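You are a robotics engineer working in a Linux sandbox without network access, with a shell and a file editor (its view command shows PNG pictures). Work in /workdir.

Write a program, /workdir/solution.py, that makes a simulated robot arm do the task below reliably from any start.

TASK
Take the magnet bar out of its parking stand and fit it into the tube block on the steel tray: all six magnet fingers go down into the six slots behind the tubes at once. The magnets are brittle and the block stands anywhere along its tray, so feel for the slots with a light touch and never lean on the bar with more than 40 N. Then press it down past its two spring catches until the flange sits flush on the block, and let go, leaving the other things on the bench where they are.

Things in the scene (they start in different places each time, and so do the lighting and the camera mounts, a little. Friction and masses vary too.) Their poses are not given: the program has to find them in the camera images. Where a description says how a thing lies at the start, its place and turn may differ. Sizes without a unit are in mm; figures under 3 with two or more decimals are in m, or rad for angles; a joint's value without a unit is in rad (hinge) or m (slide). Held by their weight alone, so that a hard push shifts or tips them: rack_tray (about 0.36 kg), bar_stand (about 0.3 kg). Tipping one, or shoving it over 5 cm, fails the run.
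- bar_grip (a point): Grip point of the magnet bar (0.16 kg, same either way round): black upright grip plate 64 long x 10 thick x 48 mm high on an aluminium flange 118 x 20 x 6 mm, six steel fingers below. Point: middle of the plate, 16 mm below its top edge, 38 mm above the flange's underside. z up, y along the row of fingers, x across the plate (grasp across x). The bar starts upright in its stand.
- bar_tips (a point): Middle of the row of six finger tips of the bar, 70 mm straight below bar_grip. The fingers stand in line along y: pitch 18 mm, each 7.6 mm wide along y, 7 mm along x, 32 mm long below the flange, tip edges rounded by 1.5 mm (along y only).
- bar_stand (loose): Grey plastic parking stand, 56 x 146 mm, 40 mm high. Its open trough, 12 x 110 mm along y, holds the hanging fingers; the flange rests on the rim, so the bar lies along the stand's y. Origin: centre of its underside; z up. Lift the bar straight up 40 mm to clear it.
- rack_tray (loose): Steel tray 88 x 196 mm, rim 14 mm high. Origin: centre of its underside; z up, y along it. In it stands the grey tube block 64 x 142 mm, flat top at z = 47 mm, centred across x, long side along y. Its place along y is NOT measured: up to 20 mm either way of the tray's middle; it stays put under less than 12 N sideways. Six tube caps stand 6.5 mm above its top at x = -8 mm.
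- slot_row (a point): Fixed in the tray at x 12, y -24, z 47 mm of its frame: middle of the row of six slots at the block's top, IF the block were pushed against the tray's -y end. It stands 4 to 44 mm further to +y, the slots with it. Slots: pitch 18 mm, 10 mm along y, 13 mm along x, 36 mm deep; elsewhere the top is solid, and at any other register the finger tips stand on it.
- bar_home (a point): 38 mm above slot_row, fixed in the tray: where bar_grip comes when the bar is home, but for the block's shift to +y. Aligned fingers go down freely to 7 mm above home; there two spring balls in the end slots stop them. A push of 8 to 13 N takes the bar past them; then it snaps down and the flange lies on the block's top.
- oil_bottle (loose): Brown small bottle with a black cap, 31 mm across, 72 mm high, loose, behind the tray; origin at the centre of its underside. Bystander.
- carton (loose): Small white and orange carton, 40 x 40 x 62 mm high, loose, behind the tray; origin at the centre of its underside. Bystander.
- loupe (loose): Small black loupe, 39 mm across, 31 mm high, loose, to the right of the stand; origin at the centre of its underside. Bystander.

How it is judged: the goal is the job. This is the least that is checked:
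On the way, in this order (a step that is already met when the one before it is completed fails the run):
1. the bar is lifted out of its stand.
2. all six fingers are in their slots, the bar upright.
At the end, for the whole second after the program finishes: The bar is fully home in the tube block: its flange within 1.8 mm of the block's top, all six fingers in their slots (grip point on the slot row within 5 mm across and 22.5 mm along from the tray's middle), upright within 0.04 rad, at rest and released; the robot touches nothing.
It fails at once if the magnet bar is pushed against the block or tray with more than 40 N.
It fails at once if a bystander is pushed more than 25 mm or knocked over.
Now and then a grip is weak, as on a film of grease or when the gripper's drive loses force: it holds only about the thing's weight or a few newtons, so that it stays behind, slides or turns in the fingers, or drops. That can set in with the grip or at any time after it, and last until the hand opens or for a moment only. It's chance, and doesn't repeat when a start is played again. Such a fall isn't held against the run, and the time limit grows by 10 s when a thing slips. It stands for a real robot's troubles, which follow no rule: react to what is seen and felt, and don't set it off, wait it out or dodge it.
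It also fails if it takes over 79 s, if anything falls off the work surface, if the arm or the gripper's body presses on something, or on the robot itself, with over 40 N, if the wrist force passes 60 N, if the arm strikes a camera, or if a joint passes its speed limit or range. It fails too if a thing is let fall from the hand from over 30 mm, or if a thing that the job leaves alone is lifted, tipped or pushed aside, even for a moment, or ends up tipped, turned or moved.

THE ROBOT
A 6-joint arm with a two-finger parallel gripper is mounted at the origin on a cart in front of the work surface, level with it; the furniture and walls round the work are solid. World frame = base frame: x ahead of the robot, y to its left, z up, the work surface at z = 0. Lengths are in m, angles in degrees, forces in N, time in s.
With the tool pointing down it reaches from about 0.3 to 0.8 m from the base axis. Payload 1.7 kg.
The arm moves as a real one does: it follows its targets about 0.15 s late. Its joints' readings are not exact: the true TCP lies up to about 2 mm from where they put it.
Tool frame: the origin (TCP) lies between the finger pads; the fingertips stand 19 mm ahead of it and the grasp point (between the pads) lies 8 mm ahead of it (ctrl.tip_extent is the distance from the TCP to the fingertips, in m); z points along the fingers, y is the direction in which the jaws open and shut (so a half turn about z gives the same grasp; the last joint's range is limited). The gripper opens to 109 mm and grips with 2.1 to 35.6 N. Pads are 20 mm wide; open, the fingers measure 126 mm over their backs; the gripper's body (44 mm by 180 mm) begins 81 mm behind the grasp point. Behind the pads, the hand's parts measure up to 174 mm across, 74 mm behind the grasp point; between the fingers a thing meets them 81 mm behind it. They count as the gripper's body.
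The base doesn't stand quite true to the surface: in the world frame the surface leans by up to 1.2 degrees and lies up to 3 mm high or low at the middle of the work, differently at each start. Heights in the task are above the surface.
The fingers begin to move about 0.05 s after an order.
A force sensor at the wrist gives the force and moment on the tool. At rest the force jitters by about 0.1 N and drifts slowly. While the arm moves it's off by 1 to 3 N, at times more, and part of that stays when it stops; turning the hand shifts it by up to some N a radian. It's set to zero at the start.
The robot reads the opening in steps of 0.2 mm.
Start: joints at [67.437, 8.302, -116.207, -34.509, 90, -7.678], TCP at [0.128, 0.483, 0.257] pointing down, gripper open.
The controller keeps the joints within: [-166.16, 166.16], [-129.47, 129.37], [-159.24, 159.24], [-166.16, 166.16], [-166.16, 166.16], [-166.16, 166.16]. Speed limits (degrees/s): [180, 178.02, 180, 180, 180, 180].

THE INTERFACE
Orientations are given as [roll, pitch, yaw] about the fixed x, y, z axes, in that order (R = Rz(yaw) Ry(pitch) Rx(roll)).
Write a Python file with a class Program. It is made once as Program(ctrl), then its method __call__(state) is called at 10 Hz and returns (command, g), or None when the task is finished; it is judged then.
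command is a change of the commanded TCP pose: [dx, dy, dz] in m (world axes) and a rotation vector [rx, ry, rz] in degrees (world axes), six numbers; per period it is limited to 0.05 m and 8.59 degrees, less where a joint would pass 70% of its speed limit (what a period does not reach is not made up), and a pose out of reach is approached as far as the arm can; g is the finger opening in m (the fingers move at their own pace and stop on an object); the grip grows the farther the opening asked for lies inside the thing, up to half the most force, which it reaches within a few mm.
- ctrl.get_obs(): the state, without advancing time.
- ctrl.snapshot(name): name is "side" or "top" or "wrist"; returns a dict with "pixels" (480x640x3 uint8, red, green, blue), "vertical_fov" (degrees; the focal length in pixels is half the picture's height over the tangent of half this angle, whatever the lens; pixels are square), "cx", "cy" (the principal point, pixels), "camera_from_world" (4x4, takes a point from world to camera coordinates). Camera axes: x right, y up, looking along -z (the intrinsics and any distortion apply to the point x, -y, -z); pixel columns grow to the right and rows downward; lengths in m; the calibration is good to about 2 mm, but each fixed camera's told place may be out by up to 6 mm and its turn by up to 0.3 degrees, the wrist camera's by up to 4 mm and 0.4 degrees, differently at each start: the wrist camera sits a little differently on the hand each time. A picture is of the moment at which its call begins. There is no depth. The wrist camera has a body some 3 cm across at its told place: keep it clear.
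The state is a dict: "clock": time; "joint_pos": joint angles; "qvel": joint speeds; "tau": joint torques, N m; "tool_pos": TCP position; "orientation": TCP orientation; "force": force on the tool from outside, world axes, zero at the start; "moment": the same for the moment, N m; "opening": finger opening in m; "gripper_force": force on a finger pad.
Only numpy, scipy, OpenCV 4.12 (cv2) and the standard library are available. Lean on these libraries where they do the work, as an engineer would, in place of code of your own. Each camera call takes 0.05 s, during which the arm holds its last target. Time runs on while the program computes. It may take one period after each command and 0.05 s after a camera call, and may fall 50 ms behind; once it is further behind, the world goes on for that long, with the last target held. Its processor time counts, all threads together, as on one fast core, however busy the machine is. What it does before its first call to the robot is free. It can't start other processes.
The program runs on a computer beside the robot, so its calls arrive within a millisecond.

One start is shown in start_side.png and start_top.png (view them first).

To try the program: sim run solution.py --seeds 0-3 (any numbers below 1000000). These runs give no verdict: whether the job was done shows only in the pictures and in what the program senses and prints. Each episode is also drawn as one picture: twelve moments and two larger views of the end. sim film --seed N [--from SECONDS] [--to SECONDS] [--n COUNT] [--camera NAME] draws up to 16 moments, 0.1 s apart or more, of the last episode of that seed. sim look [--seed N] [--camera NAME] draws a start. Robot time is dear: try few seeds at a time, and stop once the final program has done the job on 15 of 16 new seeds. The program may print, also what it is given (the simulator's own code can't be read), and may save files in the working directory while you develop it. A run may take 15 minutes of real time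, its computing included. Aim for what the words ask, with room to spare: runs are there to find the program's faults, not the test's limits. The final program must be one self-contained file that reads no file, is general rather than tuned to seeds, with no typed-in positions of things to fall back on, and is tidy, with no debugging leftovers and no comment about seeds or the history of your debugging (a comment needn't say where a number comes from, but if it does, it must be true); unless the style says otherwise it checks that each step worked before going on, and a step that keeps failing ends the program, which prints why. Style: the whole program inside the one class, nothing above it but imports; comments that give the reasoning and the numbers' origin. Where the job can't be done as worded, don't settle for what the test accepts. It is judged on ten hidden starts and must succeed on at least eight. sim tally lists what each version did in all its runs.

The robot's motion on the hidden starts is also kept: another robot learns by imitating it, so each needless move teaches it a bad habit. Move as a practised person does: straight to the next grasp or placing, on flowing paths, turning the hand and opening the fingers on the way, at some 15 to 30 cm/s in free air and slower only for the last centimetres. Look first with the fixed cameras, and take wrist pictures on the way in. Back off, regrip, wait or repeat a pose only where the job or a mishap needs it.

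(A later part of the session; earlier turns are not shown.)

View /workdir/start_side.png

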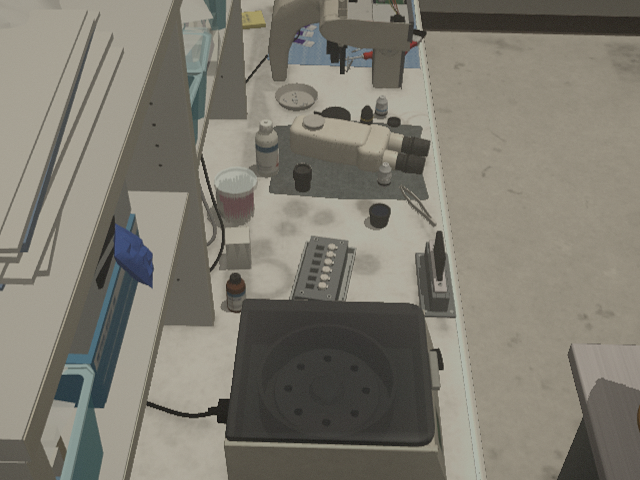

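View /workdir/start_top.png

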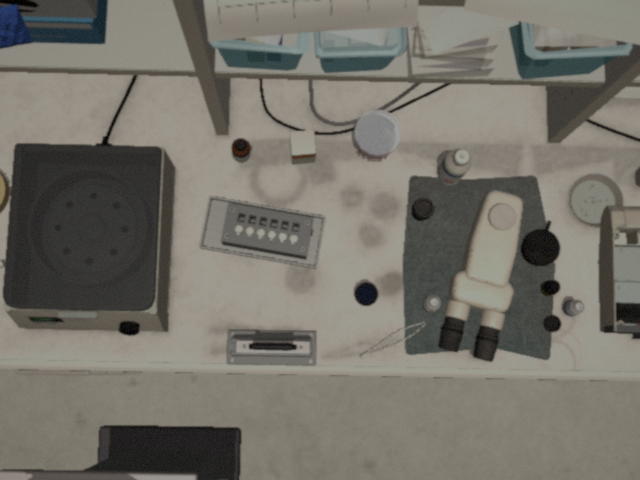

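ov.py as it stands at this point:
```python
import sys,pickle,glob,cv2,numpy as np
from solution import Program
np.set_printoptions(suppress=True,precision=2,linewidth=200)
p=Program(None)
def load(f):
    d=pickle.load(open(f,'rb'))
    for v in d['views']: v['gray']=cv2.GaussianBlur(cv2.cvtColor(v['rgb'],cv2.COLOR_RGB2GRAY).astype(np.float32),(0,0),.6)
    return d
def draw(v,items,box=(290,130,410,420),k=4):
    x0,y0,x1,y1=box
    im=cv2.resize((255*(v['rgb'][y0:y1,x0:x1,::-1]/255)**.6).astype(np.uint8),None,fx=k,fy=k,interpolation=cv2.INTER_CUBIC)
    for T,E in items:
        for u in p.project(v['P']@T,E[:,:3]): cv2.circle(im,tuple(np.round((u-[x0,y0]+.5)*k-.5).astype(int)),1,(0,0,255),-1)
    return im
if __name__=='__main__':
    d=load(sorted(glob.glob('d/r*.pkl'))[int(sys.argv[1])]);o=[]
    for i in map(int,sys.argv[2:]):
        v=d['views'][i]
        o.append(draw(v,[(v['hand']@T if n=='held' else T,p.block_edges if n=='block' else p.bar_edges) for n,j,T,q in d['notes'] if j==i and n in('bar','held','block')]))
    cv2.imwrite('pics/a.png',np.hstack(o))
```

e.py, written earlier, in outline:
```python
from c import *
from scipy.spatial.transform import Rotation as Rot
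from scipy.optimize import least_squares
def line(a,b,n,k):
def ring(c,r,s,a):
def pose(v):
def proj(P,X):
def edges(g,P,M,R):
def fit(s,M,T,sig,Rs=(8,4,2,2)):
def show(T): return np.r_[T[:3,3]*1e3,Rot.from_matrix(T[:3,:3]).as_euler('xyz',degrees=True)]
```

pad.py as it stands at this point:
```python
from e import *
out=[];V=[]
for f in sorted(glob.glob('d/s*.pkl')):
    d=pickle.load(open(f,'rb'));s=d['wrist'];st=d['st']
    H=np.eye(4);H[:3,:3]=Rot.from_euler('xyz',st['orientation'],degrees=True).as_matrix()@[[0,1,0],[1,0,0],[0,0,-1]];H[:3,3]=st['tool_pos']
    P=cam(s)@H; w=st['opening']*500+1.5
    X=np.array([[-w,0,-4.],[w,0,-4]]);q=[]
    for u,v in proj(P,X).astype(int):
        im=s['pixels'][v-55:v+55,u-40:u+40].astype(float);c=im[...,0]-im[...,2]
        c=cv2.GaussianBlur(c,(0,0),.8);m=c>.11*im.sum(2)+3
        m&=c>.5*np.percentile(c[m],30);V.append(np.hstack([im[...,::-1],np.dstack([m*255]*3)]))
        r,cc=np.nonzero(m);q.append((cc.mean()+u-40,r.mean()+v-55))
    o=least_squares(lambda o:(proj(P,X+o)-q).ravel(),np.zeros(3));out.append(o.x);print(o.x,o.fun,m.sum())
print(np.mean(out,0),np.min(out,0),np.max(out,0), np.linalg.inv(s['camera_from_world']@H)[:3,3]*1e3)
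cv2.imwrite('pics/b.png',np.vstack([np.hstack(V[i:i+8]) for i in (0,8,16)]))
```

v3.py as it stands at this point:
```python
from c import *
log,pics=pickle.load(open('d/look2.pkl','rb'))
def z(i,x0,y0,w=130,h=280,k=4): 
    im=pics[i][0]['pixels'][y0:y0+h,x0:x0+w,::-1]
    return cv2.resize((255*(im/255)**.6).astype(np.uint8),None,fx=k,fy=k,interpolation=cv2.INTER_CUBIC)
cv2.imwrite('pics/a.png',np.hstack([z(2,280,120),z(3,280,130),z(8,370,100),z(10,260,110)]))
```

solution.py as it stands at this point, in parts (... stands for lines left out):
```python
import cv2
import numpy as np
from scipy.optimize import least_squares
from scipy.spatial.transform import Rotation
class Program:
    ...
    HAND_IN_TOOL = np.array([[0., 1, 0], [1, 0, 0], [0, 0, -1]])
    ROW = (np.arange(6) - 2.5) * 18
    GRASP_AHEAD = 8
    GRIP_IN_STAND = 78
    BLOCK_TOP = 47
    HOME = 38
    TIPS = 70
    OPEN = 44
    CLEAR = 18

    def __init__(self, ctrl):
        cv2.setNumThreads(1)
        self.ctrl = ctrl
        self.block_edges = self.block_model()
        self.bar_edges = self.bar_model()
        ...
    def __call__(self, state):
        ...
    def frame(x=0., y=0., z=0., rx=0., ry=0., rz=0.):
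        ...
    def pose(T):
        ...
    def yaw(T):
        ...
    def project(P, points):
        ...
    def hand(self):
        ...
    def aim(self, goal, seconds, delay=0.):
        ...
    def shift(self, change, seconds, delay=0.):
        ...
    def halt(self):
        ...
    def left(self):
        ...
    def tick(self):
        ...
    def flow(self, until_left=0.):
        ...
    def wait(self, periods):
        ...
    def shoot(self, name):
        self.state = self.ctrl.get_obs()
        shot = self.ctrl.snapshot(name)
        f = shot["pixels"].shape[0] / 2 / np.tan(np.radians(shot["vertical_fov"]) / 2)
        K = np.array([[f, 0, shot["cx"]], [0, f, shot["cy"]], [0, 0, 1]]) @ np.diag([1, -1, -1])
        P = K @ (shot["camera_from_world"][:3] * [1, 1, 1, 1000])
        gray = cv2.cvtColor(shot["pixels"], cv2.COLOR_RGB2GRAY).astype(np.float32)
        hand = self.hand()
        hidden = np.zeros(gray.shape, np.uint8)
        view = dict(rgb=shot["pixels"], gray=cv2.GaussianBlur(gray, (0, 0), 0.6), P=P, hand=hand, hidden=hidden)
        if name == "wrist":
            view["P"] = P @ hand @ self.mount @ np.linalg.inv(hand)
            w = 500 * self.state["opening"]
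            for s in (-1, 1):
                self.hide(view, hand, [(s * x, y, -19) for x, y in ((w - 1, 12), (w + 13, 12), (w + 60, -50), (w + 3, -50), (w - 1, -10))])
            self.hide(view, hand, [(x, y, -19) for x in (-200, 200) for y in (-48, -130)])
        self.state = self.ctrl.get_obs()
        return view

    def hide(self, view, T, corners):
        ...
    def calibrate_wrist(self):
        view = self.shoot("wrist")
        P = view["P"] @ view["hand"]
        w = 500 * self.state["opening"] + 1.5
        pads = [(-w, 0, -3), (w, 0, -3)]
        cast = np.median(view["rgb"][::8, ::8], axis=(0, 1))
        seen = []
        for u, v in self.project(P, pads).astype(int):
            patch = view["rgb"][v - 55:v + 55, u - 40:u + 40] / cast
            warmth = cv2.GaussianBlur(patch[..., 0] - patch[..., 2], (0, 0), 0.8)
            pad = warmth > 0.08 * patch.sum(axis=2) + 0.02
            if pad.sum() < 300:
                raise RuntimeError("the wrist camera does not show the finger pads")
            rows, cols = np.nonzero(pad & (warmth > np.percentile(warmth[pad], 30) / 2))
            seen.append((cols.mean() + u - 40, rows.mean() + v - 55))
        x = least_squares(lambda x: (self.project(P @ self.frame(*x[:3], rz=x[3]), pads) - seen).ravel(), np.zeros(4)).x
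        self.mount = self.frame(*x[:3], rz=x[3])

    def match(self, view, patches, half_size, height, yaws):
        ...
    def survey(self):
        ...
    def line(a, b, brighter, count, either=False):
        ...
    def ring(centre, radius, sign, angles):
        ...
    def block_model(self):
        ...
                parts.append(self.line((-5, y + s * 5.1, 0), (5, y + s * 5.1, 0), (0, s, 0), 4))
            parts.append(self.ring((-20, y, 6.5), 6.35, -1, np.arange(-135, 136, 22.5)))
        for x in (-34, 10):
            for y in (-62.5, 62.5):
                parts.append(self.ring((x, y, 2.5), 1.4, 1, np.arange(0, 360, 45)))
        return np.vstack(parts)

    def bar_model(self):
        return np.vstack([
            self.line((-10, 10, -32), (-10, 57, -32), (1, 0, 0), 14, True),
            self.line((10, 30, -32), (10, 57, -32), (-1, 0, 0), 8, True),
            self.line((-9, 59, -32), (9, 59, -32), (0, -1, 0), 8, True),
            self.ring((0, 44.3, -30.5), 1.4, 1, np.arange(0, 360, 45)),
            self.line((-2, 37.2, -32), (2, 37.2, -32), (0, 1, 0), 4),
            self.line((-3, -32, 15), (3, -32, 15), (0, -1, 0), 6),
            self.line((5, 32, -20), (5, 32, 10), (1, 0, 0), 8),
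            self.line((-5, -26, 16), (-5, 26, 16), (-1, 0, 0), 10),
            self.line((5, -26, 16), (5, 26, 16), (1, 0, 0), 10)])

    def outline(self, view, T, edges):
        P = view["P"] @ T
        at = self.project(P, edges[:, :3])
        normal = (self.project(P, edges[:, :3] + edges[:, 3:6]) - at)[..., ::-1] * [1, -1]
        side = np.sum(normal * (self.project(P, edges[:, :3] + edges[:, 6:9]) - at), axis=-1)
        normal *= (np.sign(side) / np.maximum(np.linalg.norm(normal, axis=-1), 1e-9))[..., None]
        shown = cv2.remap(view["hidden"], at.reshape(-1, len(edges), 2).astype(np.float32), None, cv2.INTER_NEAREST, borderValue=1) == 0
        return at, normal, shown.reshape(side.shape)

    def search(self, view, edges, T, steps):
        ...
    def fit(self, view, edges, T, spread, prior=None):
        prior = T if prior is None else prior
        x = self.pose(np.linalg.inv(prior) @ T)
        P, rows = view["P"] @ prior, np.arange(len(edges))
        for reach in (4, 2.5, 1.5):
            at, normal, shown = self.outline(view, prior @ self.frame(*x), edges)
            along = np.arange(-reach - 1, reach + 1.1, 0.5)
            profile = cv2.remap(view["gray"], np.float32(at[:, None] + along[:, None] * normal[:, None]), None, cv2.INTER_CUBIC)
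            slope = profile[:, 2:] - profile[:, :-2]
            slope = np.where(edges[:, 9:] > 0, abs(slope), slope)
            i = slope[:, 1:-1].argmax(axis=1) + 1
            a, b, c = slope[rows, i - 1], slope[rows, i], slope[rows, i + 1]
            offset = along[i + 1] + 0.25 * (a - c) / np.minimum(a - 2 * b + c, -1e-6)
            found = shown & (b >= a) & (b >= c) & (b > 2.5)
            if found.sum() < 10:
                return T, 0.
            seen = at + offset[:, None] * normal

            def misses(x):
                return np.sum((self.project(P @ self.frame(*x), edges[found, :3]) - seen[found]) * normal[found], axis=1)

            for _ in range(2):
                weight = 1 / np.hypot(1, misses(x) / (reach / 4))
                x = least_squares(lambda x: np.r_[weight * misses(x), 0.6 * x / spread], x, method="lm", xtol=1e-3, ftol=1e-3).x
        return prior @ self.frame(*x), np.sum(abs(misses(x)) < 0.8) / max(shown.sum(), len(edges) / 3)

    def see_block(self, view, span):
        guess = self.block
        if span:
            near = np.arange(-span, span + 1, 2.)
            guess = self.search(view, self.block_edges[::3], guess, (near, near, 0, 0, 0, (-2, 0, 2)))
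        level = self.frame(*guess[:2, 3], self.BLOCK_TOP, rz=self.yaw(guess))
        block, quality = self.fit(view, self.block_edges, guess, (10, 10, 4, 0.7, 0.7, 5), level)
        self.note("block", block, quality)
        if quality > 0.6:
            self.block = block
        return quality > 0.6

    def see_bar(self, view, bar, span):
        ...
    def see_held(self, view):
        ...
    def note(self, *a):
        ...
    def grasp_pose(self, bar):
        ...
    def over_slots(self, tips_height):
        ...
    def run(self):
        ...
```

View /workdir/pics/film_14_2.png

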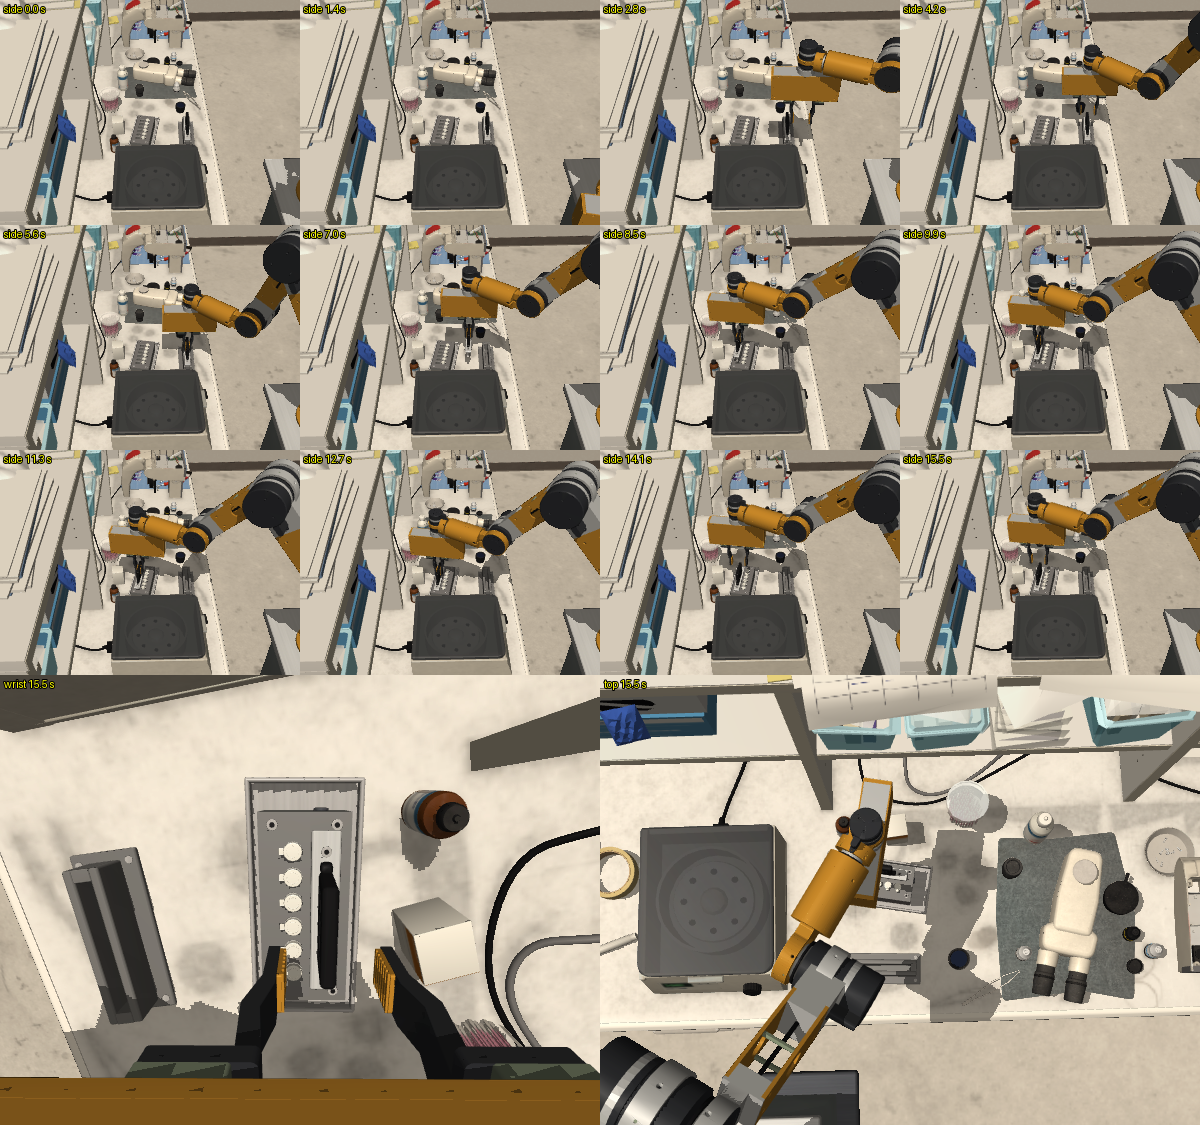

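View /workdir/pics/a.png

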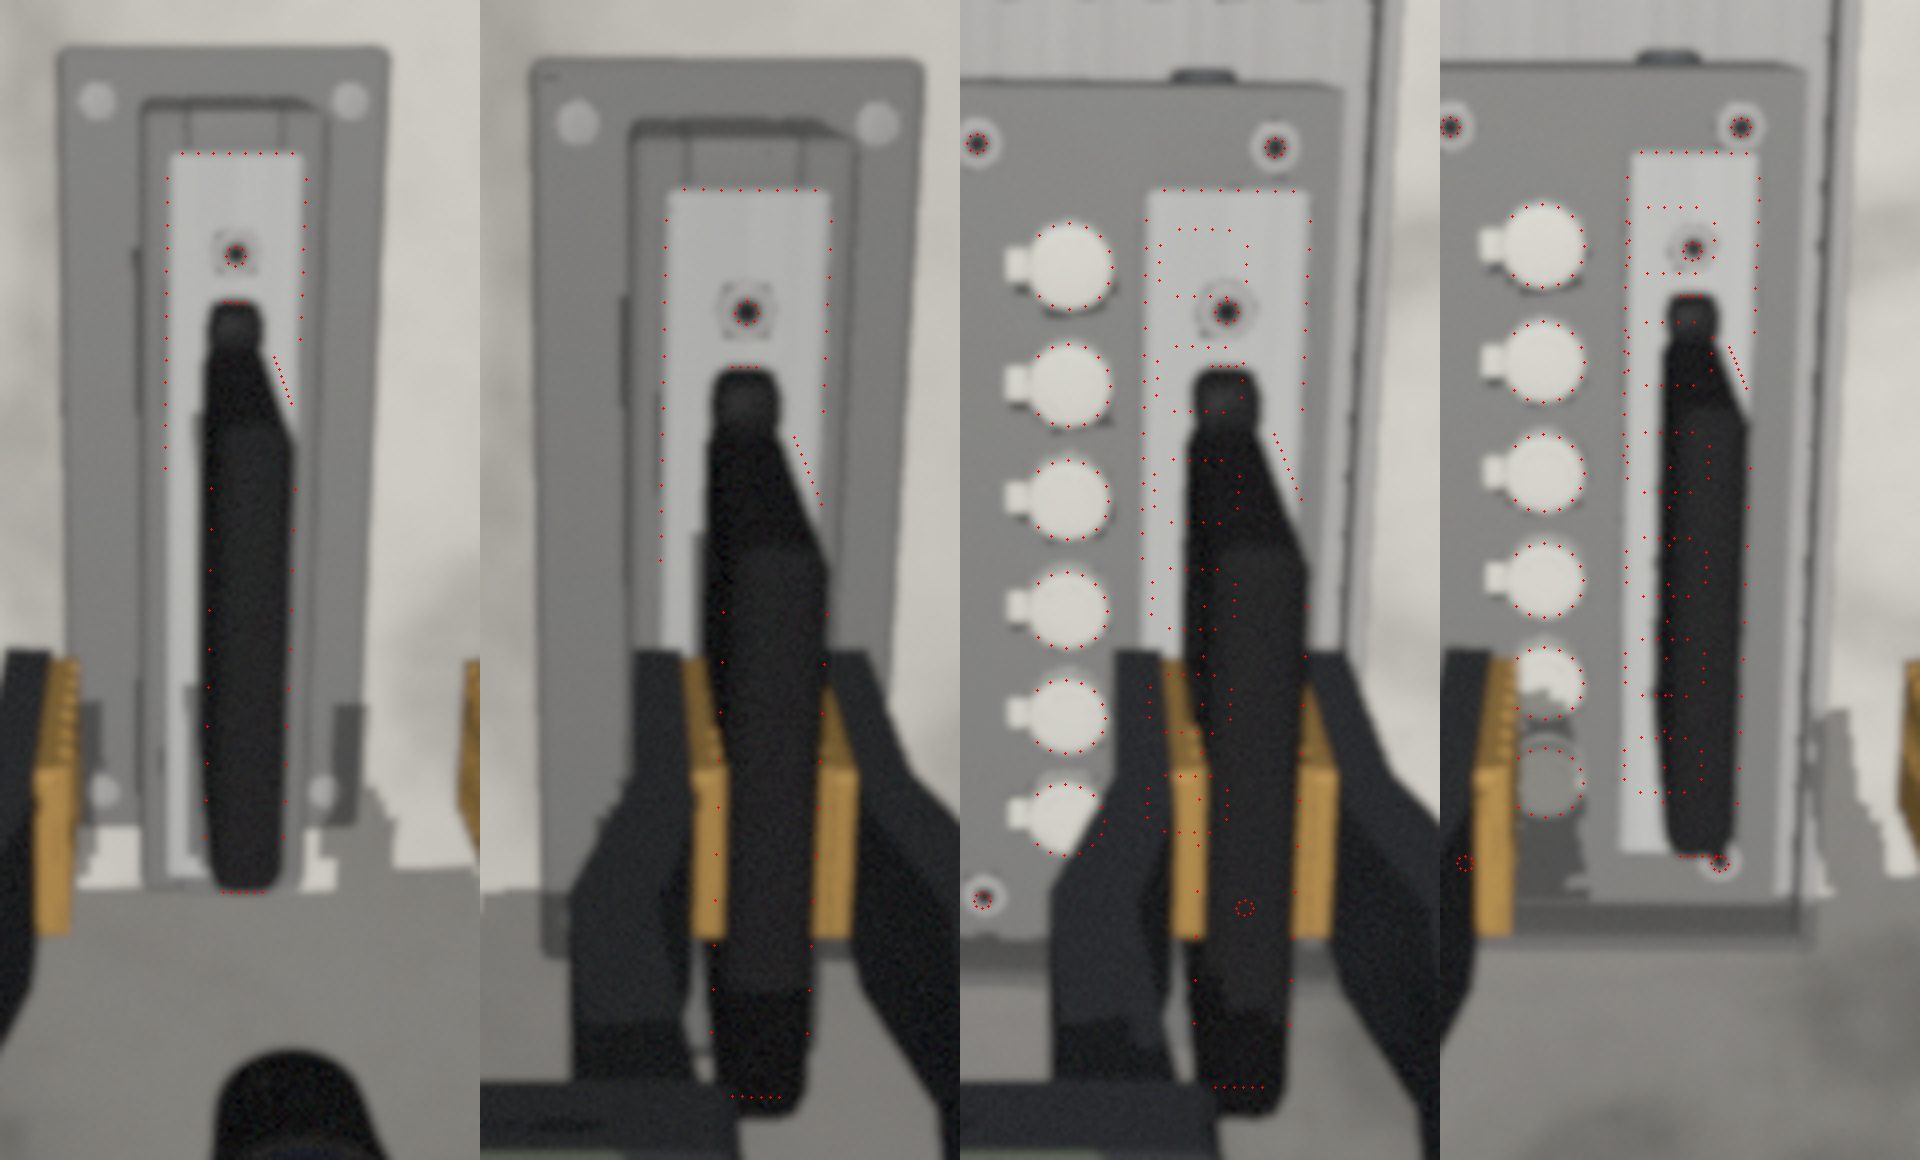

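```bash
cd /workdir; python3 - <<'E'
s=open('solution.py').read()
s=s.replace("""            self.hide(view, hand, [(x, y, -19) for x in (-200, 200) for y in (-48, -130)])""","""            for left, right, y in ((-200, 3 - w, -48), (w + 15, 200, -48), (-200, 200, -68)):
                self.hide(view, hand, [(left, y, -19), (right, y, -19), (left, -130, -19), (right, -130, -19)])""")
s=s.replace("((w - 1, 12), (w + 13, 12), (w + 60, -50), (w + 3, -50), (w - 1, -10))","((w + 1, 12), (w + 13, 12), (w + 60, -50), (w + 8, -50), (w + 1, -10))")
s=s.replace("self.frame(*x[:3], rz=x[3])","self.frame(*x)").replace("np.zeros(4)","np.zeros(3)")
open('solution.py','w').write(s)
E
cat > ba2.py <<'E'
from ov import *
from scipy.optimize import least_squares
import e
def model(k):
    L,R=p.line,p.ring
    return np.vstack([L((-k[0],10,-32),(-k[0],57,-32),(1,0,0),14),L((k[0],30,-32),(k[0],57,-32),(-1,0,0),8),L((-8,k[1],-32),(8,k[1],-32),(0,-1,0),8),
      R((0,k[2],k[3]),1.4,1,np.arange(0,360,45)),L((-2,k[4],-32),(2,k[4],-32),(0,1,0),4),L((0,k[5],k[6]),(3,k[5],k[6]),(0,-1,0),6),
      L((k[7],k[8],-18),(k[7],k[8],10),(1,0,0),8),L((-k[9],10,-32),(-k[9],28,-32),(-1,0,0),6),L((k[10],-26,15),(k[10],26,15),(1,0,0),10)])
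k0=np.array([9.8,58.8,44.3,-30.5,37.2,-31.5,15,4.8,30,5,5])
if __name__=='__main__':
  d=load(sorted(glob.glob('d/r*.pkl'))[0]);V=d['views'];N={(n,j):T for n,j,T,q in d['notes']}
  def poses(x):
    st=N['bar',3]@p.frame(*x[:6]); ho=p.frame(*x[6:8],38,rz=x[8]); h=np.linalg.inv(V[4]['hand'])@st@p.frame(x[9],ry=x[10],rz=x[11])
    return {2:st,3:st,4:V[4]['hand']@h,7:V[7]['hand']@h,8:N['block',8]@ho,9:N['block',9]@ho}
  x=np.r_[0,0,2,0,0,0,2.5,0,0,0,0,0,k0];x0=x.copy()
  for R in (6,3,2,2):
    D={i:e.edges(V[i]['gray'],(V[i]['P']@T)*[1e3,1e3,1e3,1],model(x[12:])[:,:9],R) for i,T in poses(x).items()}
    def f(x,parts=False):
        M=model(x[12:]);r=[np.where(D[i][2],np.sum((p.project(V[i]['P']@T,M[:,:3])-D[i][0])*D[i][1],1),0) for i,T in poses(x).items()]
        return r if parts else np.r_[np.hstack(r),.3*(x-x0)/np.r_[5,5,3,.5,.5,2,2,1,1,1,1,1,np.ones(11)]]
    x=least_squares(f,x,loss='soft_l1',f_scale=.3).x
  print(x[:12],x[12:]);print({i:p.pose(T) for i,T in poses(x).items()}, p.pose(np.linalg.inv(V[4]['hand'])@poses(x)[4]))
  for r in f(x,True): print([float(np.median(s).round(2)) for s in np.split(r,np.cumsum([14,8,8,8,4,6,8,6]))])
  cv2.imwrite('pics/a.png',np.hstack([draw(V[i],[(poses(x)[i],model(x[12:]))]) for i in (2,4,8,9)]))
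E
python3 ba2.py
```

View /workdir/pics/a.png

```text
[ 0.39  0.13  0.34  0.34  0.5   0.1   2.7  -0.41 -0.25  0.08  0.14  0.12] [  9.54  58.68  44.64 -29.42  37.46 -31.44  16.05   4.89  27.96   4.62   4.57]
{2: array([ 411.65, -274.8 ,   75.14,    0.25,   -0.17,   -1.79]), 3: array([ 411.65, -274.8 ,   75.14,    0.25,   -0.17,   -1.79]), 4: array([ 411.74, -274.8 ,   75.14,    0.25,   -0.03,   -1.67]), 7: array([ 584.17, -272.13,  125.86,    1.89,    1.51,   -9.39]), 8: array([ 584.26, -270.95,   83.4 ,    0.12,   -0.17,   -9.75]), 9: array([ 584.7 , -271.15,   83.34,    0.36,   -0.05,   -9.69])} [ 0.22 -0.03 -8.88  0.17  0.03  0.2 ]
[-0.57, 0.43, -0.52, 0.02, 0.54, -0.05, -0.09, 0.04, -0.51]
[0.11, -0.21, -0.03, 0.06, -0.1, 0.14, 0.4, -0.56, 0.15]
[0.02, 0.12, 0.12, -0.13, -0.09, -0.28, -0.03, 0.04, -0.1]
[0.07, -0.16, 0.13, -0.14, -0.06, -0.22, -0.12, 0.09, 0.12]
[-0.04, 0.02, -0.54, -0.07, 0.35, 0.05, -0.05, 0.29, -0.22]
[0.16, -0.18, 1.15, 0.26, -1.2, -1.16, -0.02, -0.06, 0.48]
```

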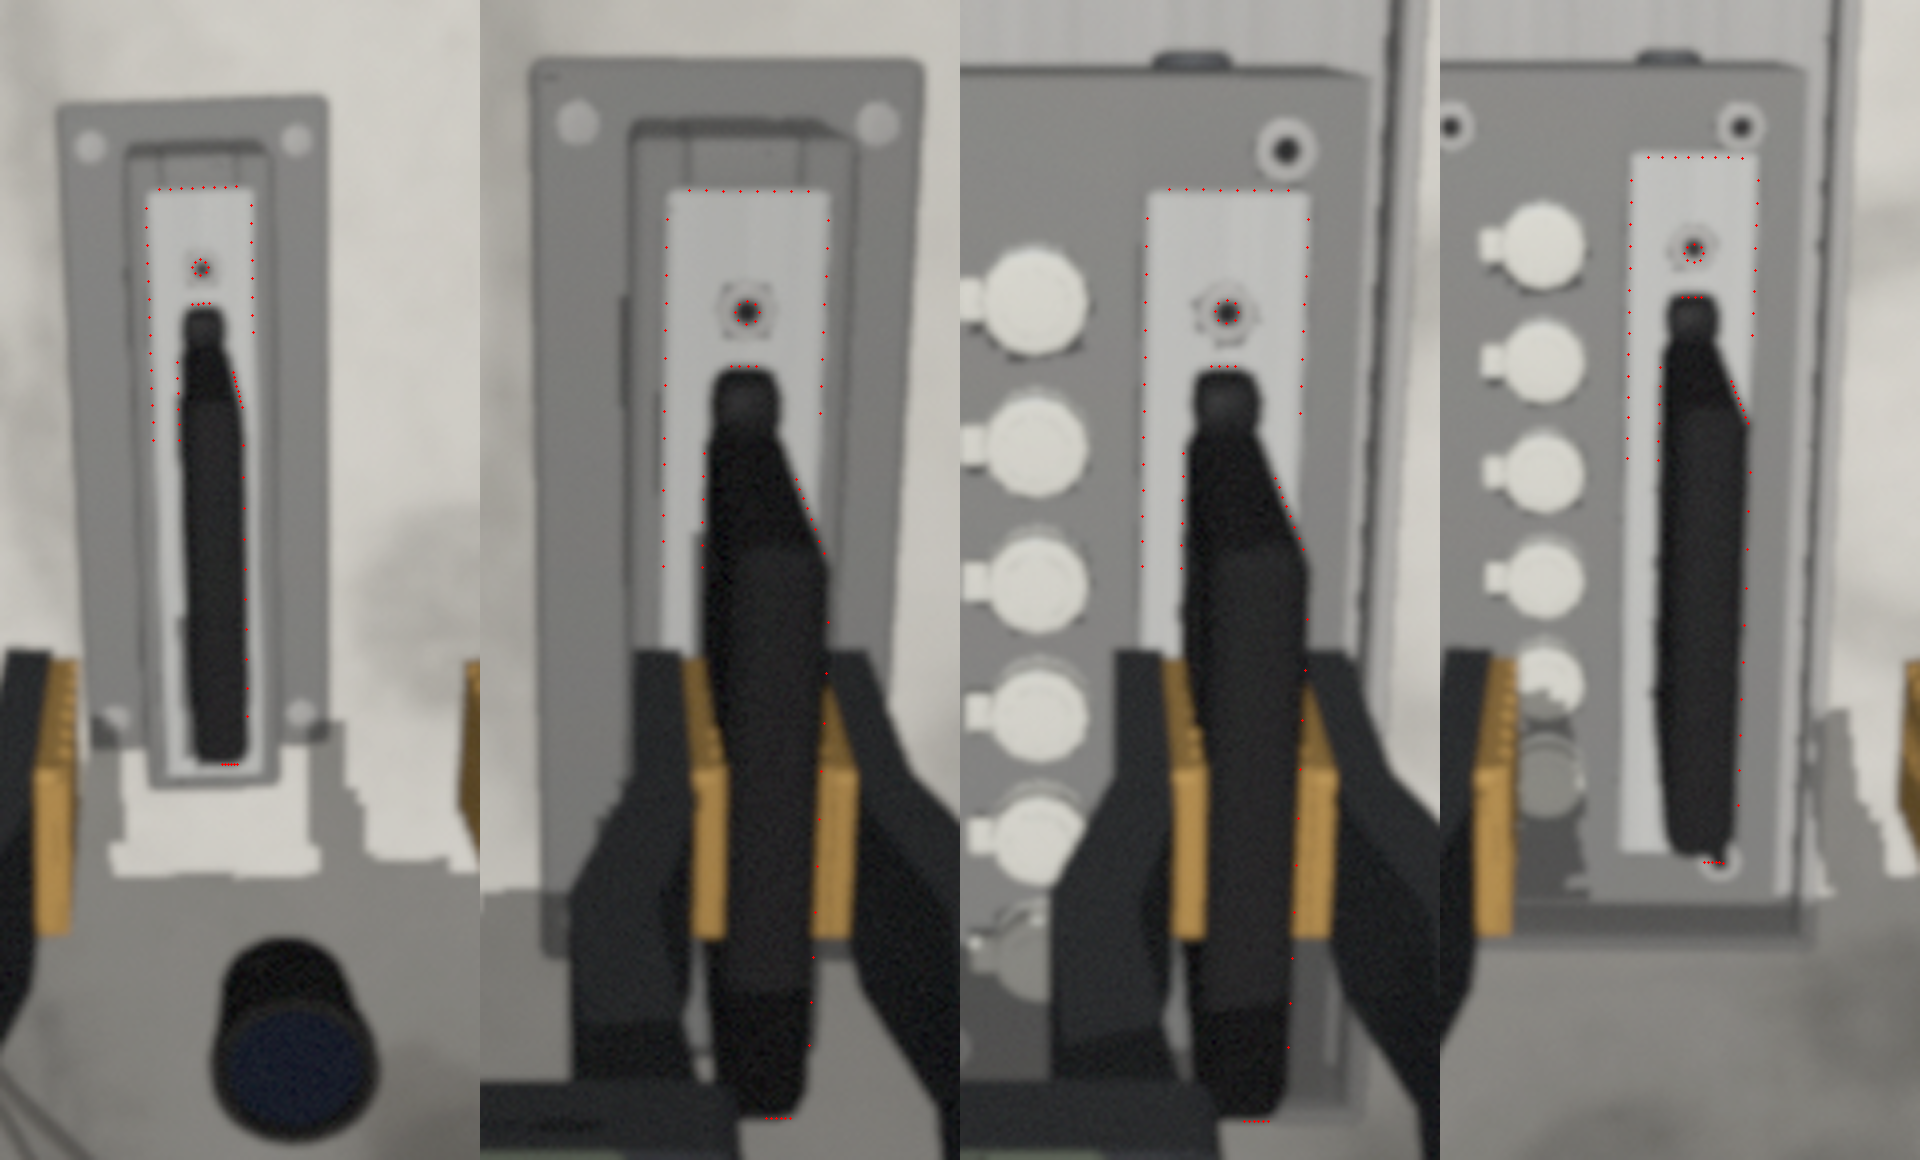

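```bash
cd /workdir; python3 - <<'E'
s=open('solution.py').read()
a=s.index("    def bar_model"); b=s.index("    def outline")
s=s[:a]+'''    def bar_model(self):
        return np.vstack([
            self.line((-9.6, 14, -32), (-9.6, 57, -32), (1, 0, 0), 10, True),
            self.line((9.6, 30, -32), (9.6, 57, -32), (-1, 0, 0), 8, True),
            self.line((-8, 58.7, -32), (8, 58.7, -32), (0, -1, 0), 8, True),
            self.ring((0, 44.6, -29.5), 1.4, 1, np.arange(0, 360, 45)),
            self.line((-2, 37.4, -32), (2, 37.4, -32), (0, 1, 0), 6),
            self.line((-1, -31.4, 16), (3, -31.4, 16), (0, -1, 0), 12),
            self.line((4.9, 28, -18), (4.9, 28, 10), (1, 0, 0), 8),
            self.line((-4.7, 14, -32), (-4.7, 28, -32), (-1, 0, 0), 6)])

'''+s[b:]
a=s.index("    def see_block")
s=s[:a]+'''    def see_block(self, view, span=0):
        guess = self.block
        if span:
            near = np.arange(-span, span + 1, 2.)
            guess = self.search(view, self.block_edges[::3], guess, (near, near, 0, 0, 0, (-2, 0, 2)))
        level = self.frame(*guess[:2, 3], self.BLOCK_TOP, rz=self.yaw(guess))
        block, quality = self.fit(view, self.block_edges, guess, (10, 10, 4, 0.5, 0.5, 5), level)
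        self.note("block", block, quality)
        if quality > 0.6:
            self.block = block
        return quality > 0.6

    def see_bar(self, view, bar, span, heights=0):
        near = np.arange(-span, span + 1, 1.5)
        guess = self.search(view, self.bar_edges, bar, (near, near, heights, 0, 0, (-3, 0, 3)))
        bar, quality = self.fit(view, self.bar_edges, guess, (10, 10, 3, 0.5, 0.5, 5))
        self.note("bar", bar, quality)
        self.hide_bar(view, bar)
        return bar if quality > 0.6 else None

    def hide_bar(self, view, bar):
        self.hide(view, bar, [(x, y, -32) for x in (-12, 12) for y in (-61, 61)])
        self.hide(view, bar, [(x, y, z) for x in (-6, 6) for y in (-33, 33) for z in (-32, 17)])

    def gripping(self):
        return 0.007 < self.state["opening"] < 0.013

    def see_held(self, view):
        if not self.gripping():
            return False
        hand, last = view["hand"], view["hand"] @ self.held
        bar, quality = self.fit(view, self.bar_edges, last, (1, 2, 2, 0.7, 0.3, 0.5), hand @ self.gripped)
        if quality < 0.85:
            level = hand @ self.frame(self.held[0, 3], self.held[1, 3], -self.GRASP_AHEAD) @ self.frame(rx=self.pose(self.held)[3])
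            steps = (0, np.arange(-12, 13, 1.5), np.arange(-28, 21, 2), np.arange(-18, 19, 3), 0, 0)
            guess = self.search(view, self.bar_edges[::2], level, steps)
            slid, better = self.fit(view, self.bar_edges, guess, (0.3, 5, 5, 5, 0.2, 0.3))
            self.note("slid", np.linalg.inv(hand) @ slid, better)
            if better > max(quality + 0.1, 0.5):
                bar, quality = slid, better
                self.gripped = np.linalg.inv(hand) @ slid
        self.note("held", np.linalg.inv(hand) @ bar, quality)
        if quality > 0.5:
            self.held = np.linalg.inv(hand) @ bar
        self.hide_bar(view, hand @ self.held)
        return quality > 0.5

    def note(self, *a):
        pass

    def grasp_pose(self, bar):
        return np.r_[bar[:3, 3] + [0, 0, self.GRASP_AHEAD], 0, 0, self.yaw(bar)]

    def over(self, seat, height):
        turned = self.pose(self.held)[3]
        heading = self.frame(rz=self.yaw(seat) - self.yaw(self.held)) @ self.frame(rx=-turned if abs(turned) > 2 else 0)
        heading[:3, 3] = (seat @ [0, 0, height, 1] - heading @ self.held @ [0, 0, -self.TIPS, 1])[:3]
        return self.pose(heading)

    def tips(self):
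        return (np.linalg.inv(self.block) @ self.hand() @ self.held @ [0, 0, -self.TIPS, 1])[:3]

    def reach(self, bar):
        way = self.grasp_pose(bar) - self.goal
        self.shift(way * [1, 0, 0, 1, 1, 1], 3.0)
        self.shift(way * [0, 1, 0, 0, 0, 0], 3.6)
        self.shift([0, 0, way[2] + 45], 1.7, 2.3)
        self.shift([0, 0, -45], 1.1, 3.6)
        yield from self.flow(1.2)
        seen = self.see_bar(self.shoot("wrist"), bar, 18)
        if seen is None:
            self.halt()
            raise RuntimeError("the wrist camera does not show the bar in its stand")
        self.block[:2, 3] += seen[:2, 3] - bar[:2, 3]
        self.aim(self.grasp_pose(seen), 0.6)
        yield from self.flow(0.5)
        bar = self.see_bar(self.shoot("wrist"), seen, 3)
        bar = seen if bar is None else bar
        self.aim(self.grasp_pose(bar), 0.4)
        return bar

    def grasp(self, bar):
        yield from self.flow()
        yield from self.wait(1)
        self.jaws = 0
        for _ in range(8):
            yield from self.tick()
            if self.state["opening"] < 0.012:
                break
        seen = np.linalg.inv(self.hand()) @ bar
        self.note("expect", seen, 0)
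        self.held = self.gripped = self.frame(0, seen[1, 3], seen[2, 3], self.pose(seen)[3])
        return self.see_held(self.shoot("wrist"))

    def lift(self):
        before = self.held
        self.shift([0, 0, self.over(self.block, self.CLEAR)[2] - self.goal[2]], 0.7)
        for left in (0.3, 0.05):
            yield from self.flow(left)
            view = self.shoot("wrist")
            if not self.see_held(view) or self.held[2, 3] < before[2, 3] - 3:
                return False
        self.see_block(view, 12)
        return True

    def carry(self):
        seconds = 0.55 + np.linalg.norm(self.over(self.block, self.CLEAR)[:2] - self.goal[:2]) / 280
        self.aim(self.over(self.block, self.CLEAR), seconds)
        self.shift([0, 0, 5 - self.CLEAR], 0.6, seconds - 0.25)
        end, seen = self.time + seconds + 0.35, False
        while self.time < end - 0.05:
            yield from self.wait(2)
            view = self.shoot("wrist")
            if not self.see_held(view) and not self.gripping():
                return False
            seen = self.see_block(view, 0 if seen else 12)
            self.aim(self.over(self.block, 5), 0.3)
        if not seen:
            raise RuntimeError("the wrist camera does not show the tube block")
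        return True

    def feel(self):
        yield from self.wait(2)
        self.zero = self.state["force"].copy()
        height, trim, sweep, swept = 5., np.zeros(2), np.zeros(2), 0
        corners = np.array([(0, 0), (0, 3.5), (0, -3.5), (3, -5), (3, 5), (-3, 5), (-3, -5), (0, -7), (0, 7)])
        along = np.r_[0, np.cumsum(np.linalg.norm(np.diff(corners, axis=0), axis=1))]
        for period in range(200):
            push = self.state["force"][2] - self.zero[2]
            tips = self.tips()
            self.note("feel", self.frame(*tips), np.r_[height, self.state["force"] - self.zero, sweep])
            if tips[2] < -6 or period % 5 == 4 and swept:
                view = self.shoot("wrist")
                if not self.see_held(view) and not self.gripping():
                    return False
                self.see_block(view)
                height += self.tips()[2] - tips[2]
                if self.tips()[2] < -5:
                    return True
            if push > 2:
                swept += 0.6
                if swept > along[-1]:
                    break
                sweep = np.array([np.interp(swept, along, c) for c in corners.T])
            elif tips[2] > -1 and not swept:
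                trim = np.clip(trim - 0.2 * tips[:2], -1.5, 1.5)
            height -= np.clip(0.15 * (3.5 - push), -1, 0.5) if push > 1.2 or swept else 1.5
            self.aim(self.over(self.block @ self.frame(*(sweep + trim)), height), 0.1)
            yield from self.tick()
        raise RuntimeError("the fingers do not find their slots")

    def press(self, most):
        down = -self.block[:3, 2]
        for _ in range(60):
            force = self.state["force"] - self.zero
            above_home = self.tips()[2] + self.TIPS - self.HOME
            self.note("press", self.frame(*self.tips()), force)
            if force[2] > most or above_home < -4:
                break
            step = 4 if above_home > 19 and force[2] < 3 else np.clip(0.11 * (most + 4 - force[2]), 0.5, 2)
            sideways = 0.1 * (force[:2] - np.clip(force[:2], -1, 1))
            self.shift(step * down + np.r_[sideways, 0], 0.1)
            yield from self.tick()
        view = self.shoot("wrist")
        self.see_held(view)
        self.see_block(view)
        self.note("pressed", self.frame(*self.tips()), self.state["force"] - self.zero)
        return self.tips()[2] + self.TIPS - self.HOME < 3.5

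    def release(self):
        self.halt()
        self.aim(np.r_[self.goal[:2], self.hand()[2, 3], self.goal[3:]], 0.2)
        yield from self.tick()
        self.jaws = self.OPEN
        yield from self.wait(2)

    def run(self):
        self.sent = self.goal = self.pose(self.hand())
        self.strokes, self.time, self.clock = [], 0., self.state["clock"]
        self.jaws = self.OPEN
        self.calibrate_wrist()
        bar = yield from self.reach(self.survey())
        ok = yield from self.grasp(bar)
        for step in (self.lift, self.carry, self.feel, lambda: self.press(15)):
            ok = ok and (yield from step())
        if not ok:
            self.halt()
            for i in range(6):
                self.note("fail", self.held, [self.state["opening"] * 1000, self.state["gripper_force"]])
                self.see_held(self.shoot("wrist"))
                yield from self.wait(2)
            self.shoot("top"), self.shoot("side")
            raise RuntimeError("slip")
        bar = self.hand() @ self.held
        yield from self.release()
        self.shift([0, 0, 50], 0.6)
        yield from self.flow()
        view = self.shoot("wrist")
        bar = self.see_bar(view, bar, 3, (-7, 0, 7))
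        self.see_block(view, 0)
        if bar is not None:
            self.note("end", np.linalg.inv(self.block) @ bar, 0)
'''
s=s.replace("CLEAR = 18","CLEAR = 22")
open('solution.py','w').write(s)
E
cat solution.py devtail.py > dev.py; sim run dev.py --seeds 3-5
```

```text
seed 3: ran (5.05 s, 0.1 s of it while the program computed)
  peaks (forces smoothed over 0.04 s; joint_speed as a share of its limit): {'wrist_N': 0.6, 'joint_speed': 0.34}
  printed:
    3.75 v2 bar [ 454.18 -311.74   79.06    0.09   -0.29  -11.2 ] 0.59
    Stopped: the wrist camera does not show the bar in its stand
    d/r1799213570511624927.pkl mount [-0.9   0.36  2.52  0.    0.    0.  ]
seed 4: ran (12.54 s, 0.09 s of it while the program computed)
  peaks (forces smoothed over 0.04 s; joint_speed as a share of its limit): {'wrist_N': 16.37, 'joint_speed': 0.4}
  printed:
    3.74 v2 bar [ 396.23 -221.92   79.12   -0.19    0.47   22.26] 1.0
    4.39 v3 bar [ 396.34 -221.55   80.     -0.47    0.92   22.32] 0.94
    5.29 v3 expect [-0.37 -0.17 -9.17 -0.35  1.02 -0.  ] 0
    5.34 v4 slid [-0.31  0.59 -8.89 -1.7   0.09  0.17] 0.73
    5.34 v4 held [-0.23  0.19 -8.97 -0.92  0.28  0.26] 0.65
    5.79 v5 held [ 0.14  0.26 -8.76 -0.75  0.21  0.16] 0.94
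    6.04 v6 held [ 0.21  0.3  -8.7  -0.8   0.23  0.27] 0.95
    6.04 v6 block [ 586.85 -318.01   47.      0.      0.    -10.  ] 0.0
    6.29 v7 held [ 0.24  0.42 -8.65 -0.98  0.28  0.46] 0.88
    6.29 v7 block [ 577.19 -305.73   47.      0.      0.    -14.  ] 0.0
    6.54 v8 slid [ 0.15 -0.31 -8.94  2.    0.09 -0.09] 0.68
    6.54 v8 held [ 0.11  0.74 -8.13 -0.57  0.2   0.33] 0.85
    6.54 v8 block [ 587.52 -318.88   46.2    -0.      0.37   -9.88] 0.7
    6.79 v9 slid [ 0.01  0.73 -8.05 -0.38  0.05  0.06] 0.8
    6.79 v9 held [ 0.08  0.72 -8.34 -0.43  0.11  0.22] 0.8
    6.79 v9 block [ 585.87 -318.47   48.37   -0.02    0.95   -9.78] 0.96
    7.04 v10 held [ 0.15  0.25 -8.79 -0.62  0.16  0.08] 0.92
    7.04 v10 block [ 585.92 -318.9    47.86    0.01    0.53   -9.88] 0.94
    7.29 v11 held [ 0.15  0.26 -8.81 -0.63  0.14  0.15] 0.98
    7.29 v11 block [ 586.06 -319.25   47.47   -0.03   -0.05   -9.91] 0.37
    7.54 v12 held [ 0.12  0.35 -8.71 -0.77  0.21  0.21] 0.89
    7.54 v12 block [ 585.86 -319.36   47.87   -0.14    0.04   -9.98] 0.79
    7.79 v13 held [ 0.11  0.41 -8.59 -0.78  0.22  0.17] 0.91
    7.79 v13 block [ 585.86 -319.29   48.17   -0.13    0.07   -9.98] 0.96
    7.99 v13 feel [-0.22  0.98  5.66  0.    0.    0.  ] [5. 0. 0. 0. 0. 0.]
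    8.09 v13 feel [-0.    0.89  5.79  0.    0.    0.  ] [ 3.5 -0.  -0.3  0.   0.   0. ]
    8.19 v13 feel [0.25 0.76 5.02 0.   0.   0.  ] [ 2.    0.03 -0.49  0.07  0.    0.  ]
    8.29 v13 feel [0.45 0.67 3.58 0.   0.   0.  ] [ 0.5  -0.08 -0.13  0.3   0.    0.  ]
    8.39 v13 feel [0.78 0.52 2.26 0.   0.   0.  ] [-1.   -0.43 -0.06  0.05  0.    0.  ]
    8.49 v13 feel [1.25 0.38 1.22 0.   0.   0.  ] [-2.5  -0.45 -0.01  0.16  0.    0.  ]
    8.59 v13 feel [1.78 0.18 0.3  0.   0.   0.  ] [-4.   -0.31 -0.73 -0.18  0.    0.  ]
    8.69 v13 feel [ 2.05  0.05 -0.76  0.    0.    0.  ] [-5.5   0.25 -0.64  0.16  0.    0.  ]
    8.79 v13 feel [ 1.    0.44 -2.96  0.    0.    0.  ] [-7.   -0.21 -0.4   0.27  0.    0.  ]
    8.89 v13 feel [-0.07  0.24 -5.04  0.    0.    0.  ] [-8.5  -0.04 -0.28  0.43  0.    0.  ]
    8.99 v13 feel [-0.57 -0.05 -6.74  0.    0.    0.  ] [-10.    -0.16  -0.45   0.08   0.     0.  ]
    9.04 v14 held [ 0.08  0.38 -8.67 -0.73  0.21  0.16] 0.95
    9.04 v14 block [ 585.79 -319.27   48.11   -0.13    0.02   -9.97] 0.93
    9.04 v14 press [-0.64 -0.13 -7.54  0.    0.    0.  ] [-0.45 -0.63  0.42]
    9.14 v14 press [-0.79 -0.22 -9.02  0.    0.    0.  ] [ 0.04 -0.71  0.89]
    9.24 v14 press [ -0.62  -0.37 -11.43   0.     0.     0.  ] [ 0.3  -0.86  0.55]
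    9.34 v14 press [ -0.9   -0.26 -15.56   0.     0.     0.  ] [-0.15 -0.57  0.66]
    9.44 v14 press [ -1.24  -0.14 -19.83   0.     0.     0.  ] [ 0.08 -0.21  0.46]
    9.54 v14 press [ -1.35  -0.08 -22.77   0.     0.     0.  ] [-0.28 -0.55  0.61]
    9.64 v14 press [ -1.11  -0.2  -24.53   0.     0.     0.  ] [ 0.32 -0.6   0.57]
    9.74 v14 press [ -0.64  -0.28 -25.92   0.     0.     0.  ] [-0.37  1.54  4.1 ]
    9.84 v14 press [  0.05  -0.67 -26.93   0.     0.     0.  ] [-0.25  0.6   5.48]
    9.94 v14 press [ -0.23  -0.53 -29.03   0.     0.     0.  ] [ 1.08 -0.36  1.87]
    10.04 v14 press [ -1.8    0.07 -32.52   0.     0.     0.  ] [-1.25  1.46  4.68]
    10.14 v14 press [ -0.47  -0.43 -32.61   0.     0.     0.  ] [-2.16  4.12 11.68]
    10.24 v14 press [  0.43  -0.85 -32.65   0.     0.     0.  ] [-2.95  5.26 15.44]
    10.29 v15 slid [-0.11  1.72 -4.81 -3.45  0.05  0.1 ] 0.82
    10.29 v15 held [ 0.02  0.94 -5.46 -1.2   0.4   0.28] 0.79
    10.29 v15 block [ 585.62 -319.18   48.03   -0.01   -0.01  -10.11] 0.8
    10.29 v15 pressed [  0.65  -1.15 -29.38   0.     0.     0.  ] [-3.89  4.61 16.91]
    11.24 v16 bar [ 585.97 -319.03   82.07   -1.26    0.27  -11.04] 0.71
    11.24 v16 block [ 585.85 -319.55   48.29   -0.32    0.24  -10.07] 0.99
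    11.24 v16 end [-0.1   0.33 33.78 -0.93 -0.06 -0.97] 0
    d/r1799213580586415703.pkl mount [-0.94  0.81 -1.97  0.    0.    0.  ]
seed 5: ran (5.04 s, 0.09 s of it while the program computed)
  peaks (forces smoothed over 0.04 s; joint_speed as a share of its limit): {'wrist_N': 0.62, 'joint_speed': 0.36}
  printed:
    3.74 v2 bar [ 457.06 -363.59   78.      0.      0.    -28.  ] 0.5
    Stopped: the wrist camera does not show the bar in its stand
    d/r1799213571147162492.pkl mount [-0.04  2.55 -0.54  0.    0.    0.  ]
seed 3 drawn, picture: /workdir/pics/film_17_3.png
seed 4 drawn, picture: /workdir/pics/film_17_4.png
seed 5 drawn, picture: /workdir/pics/film_17_5.png
3 run
```

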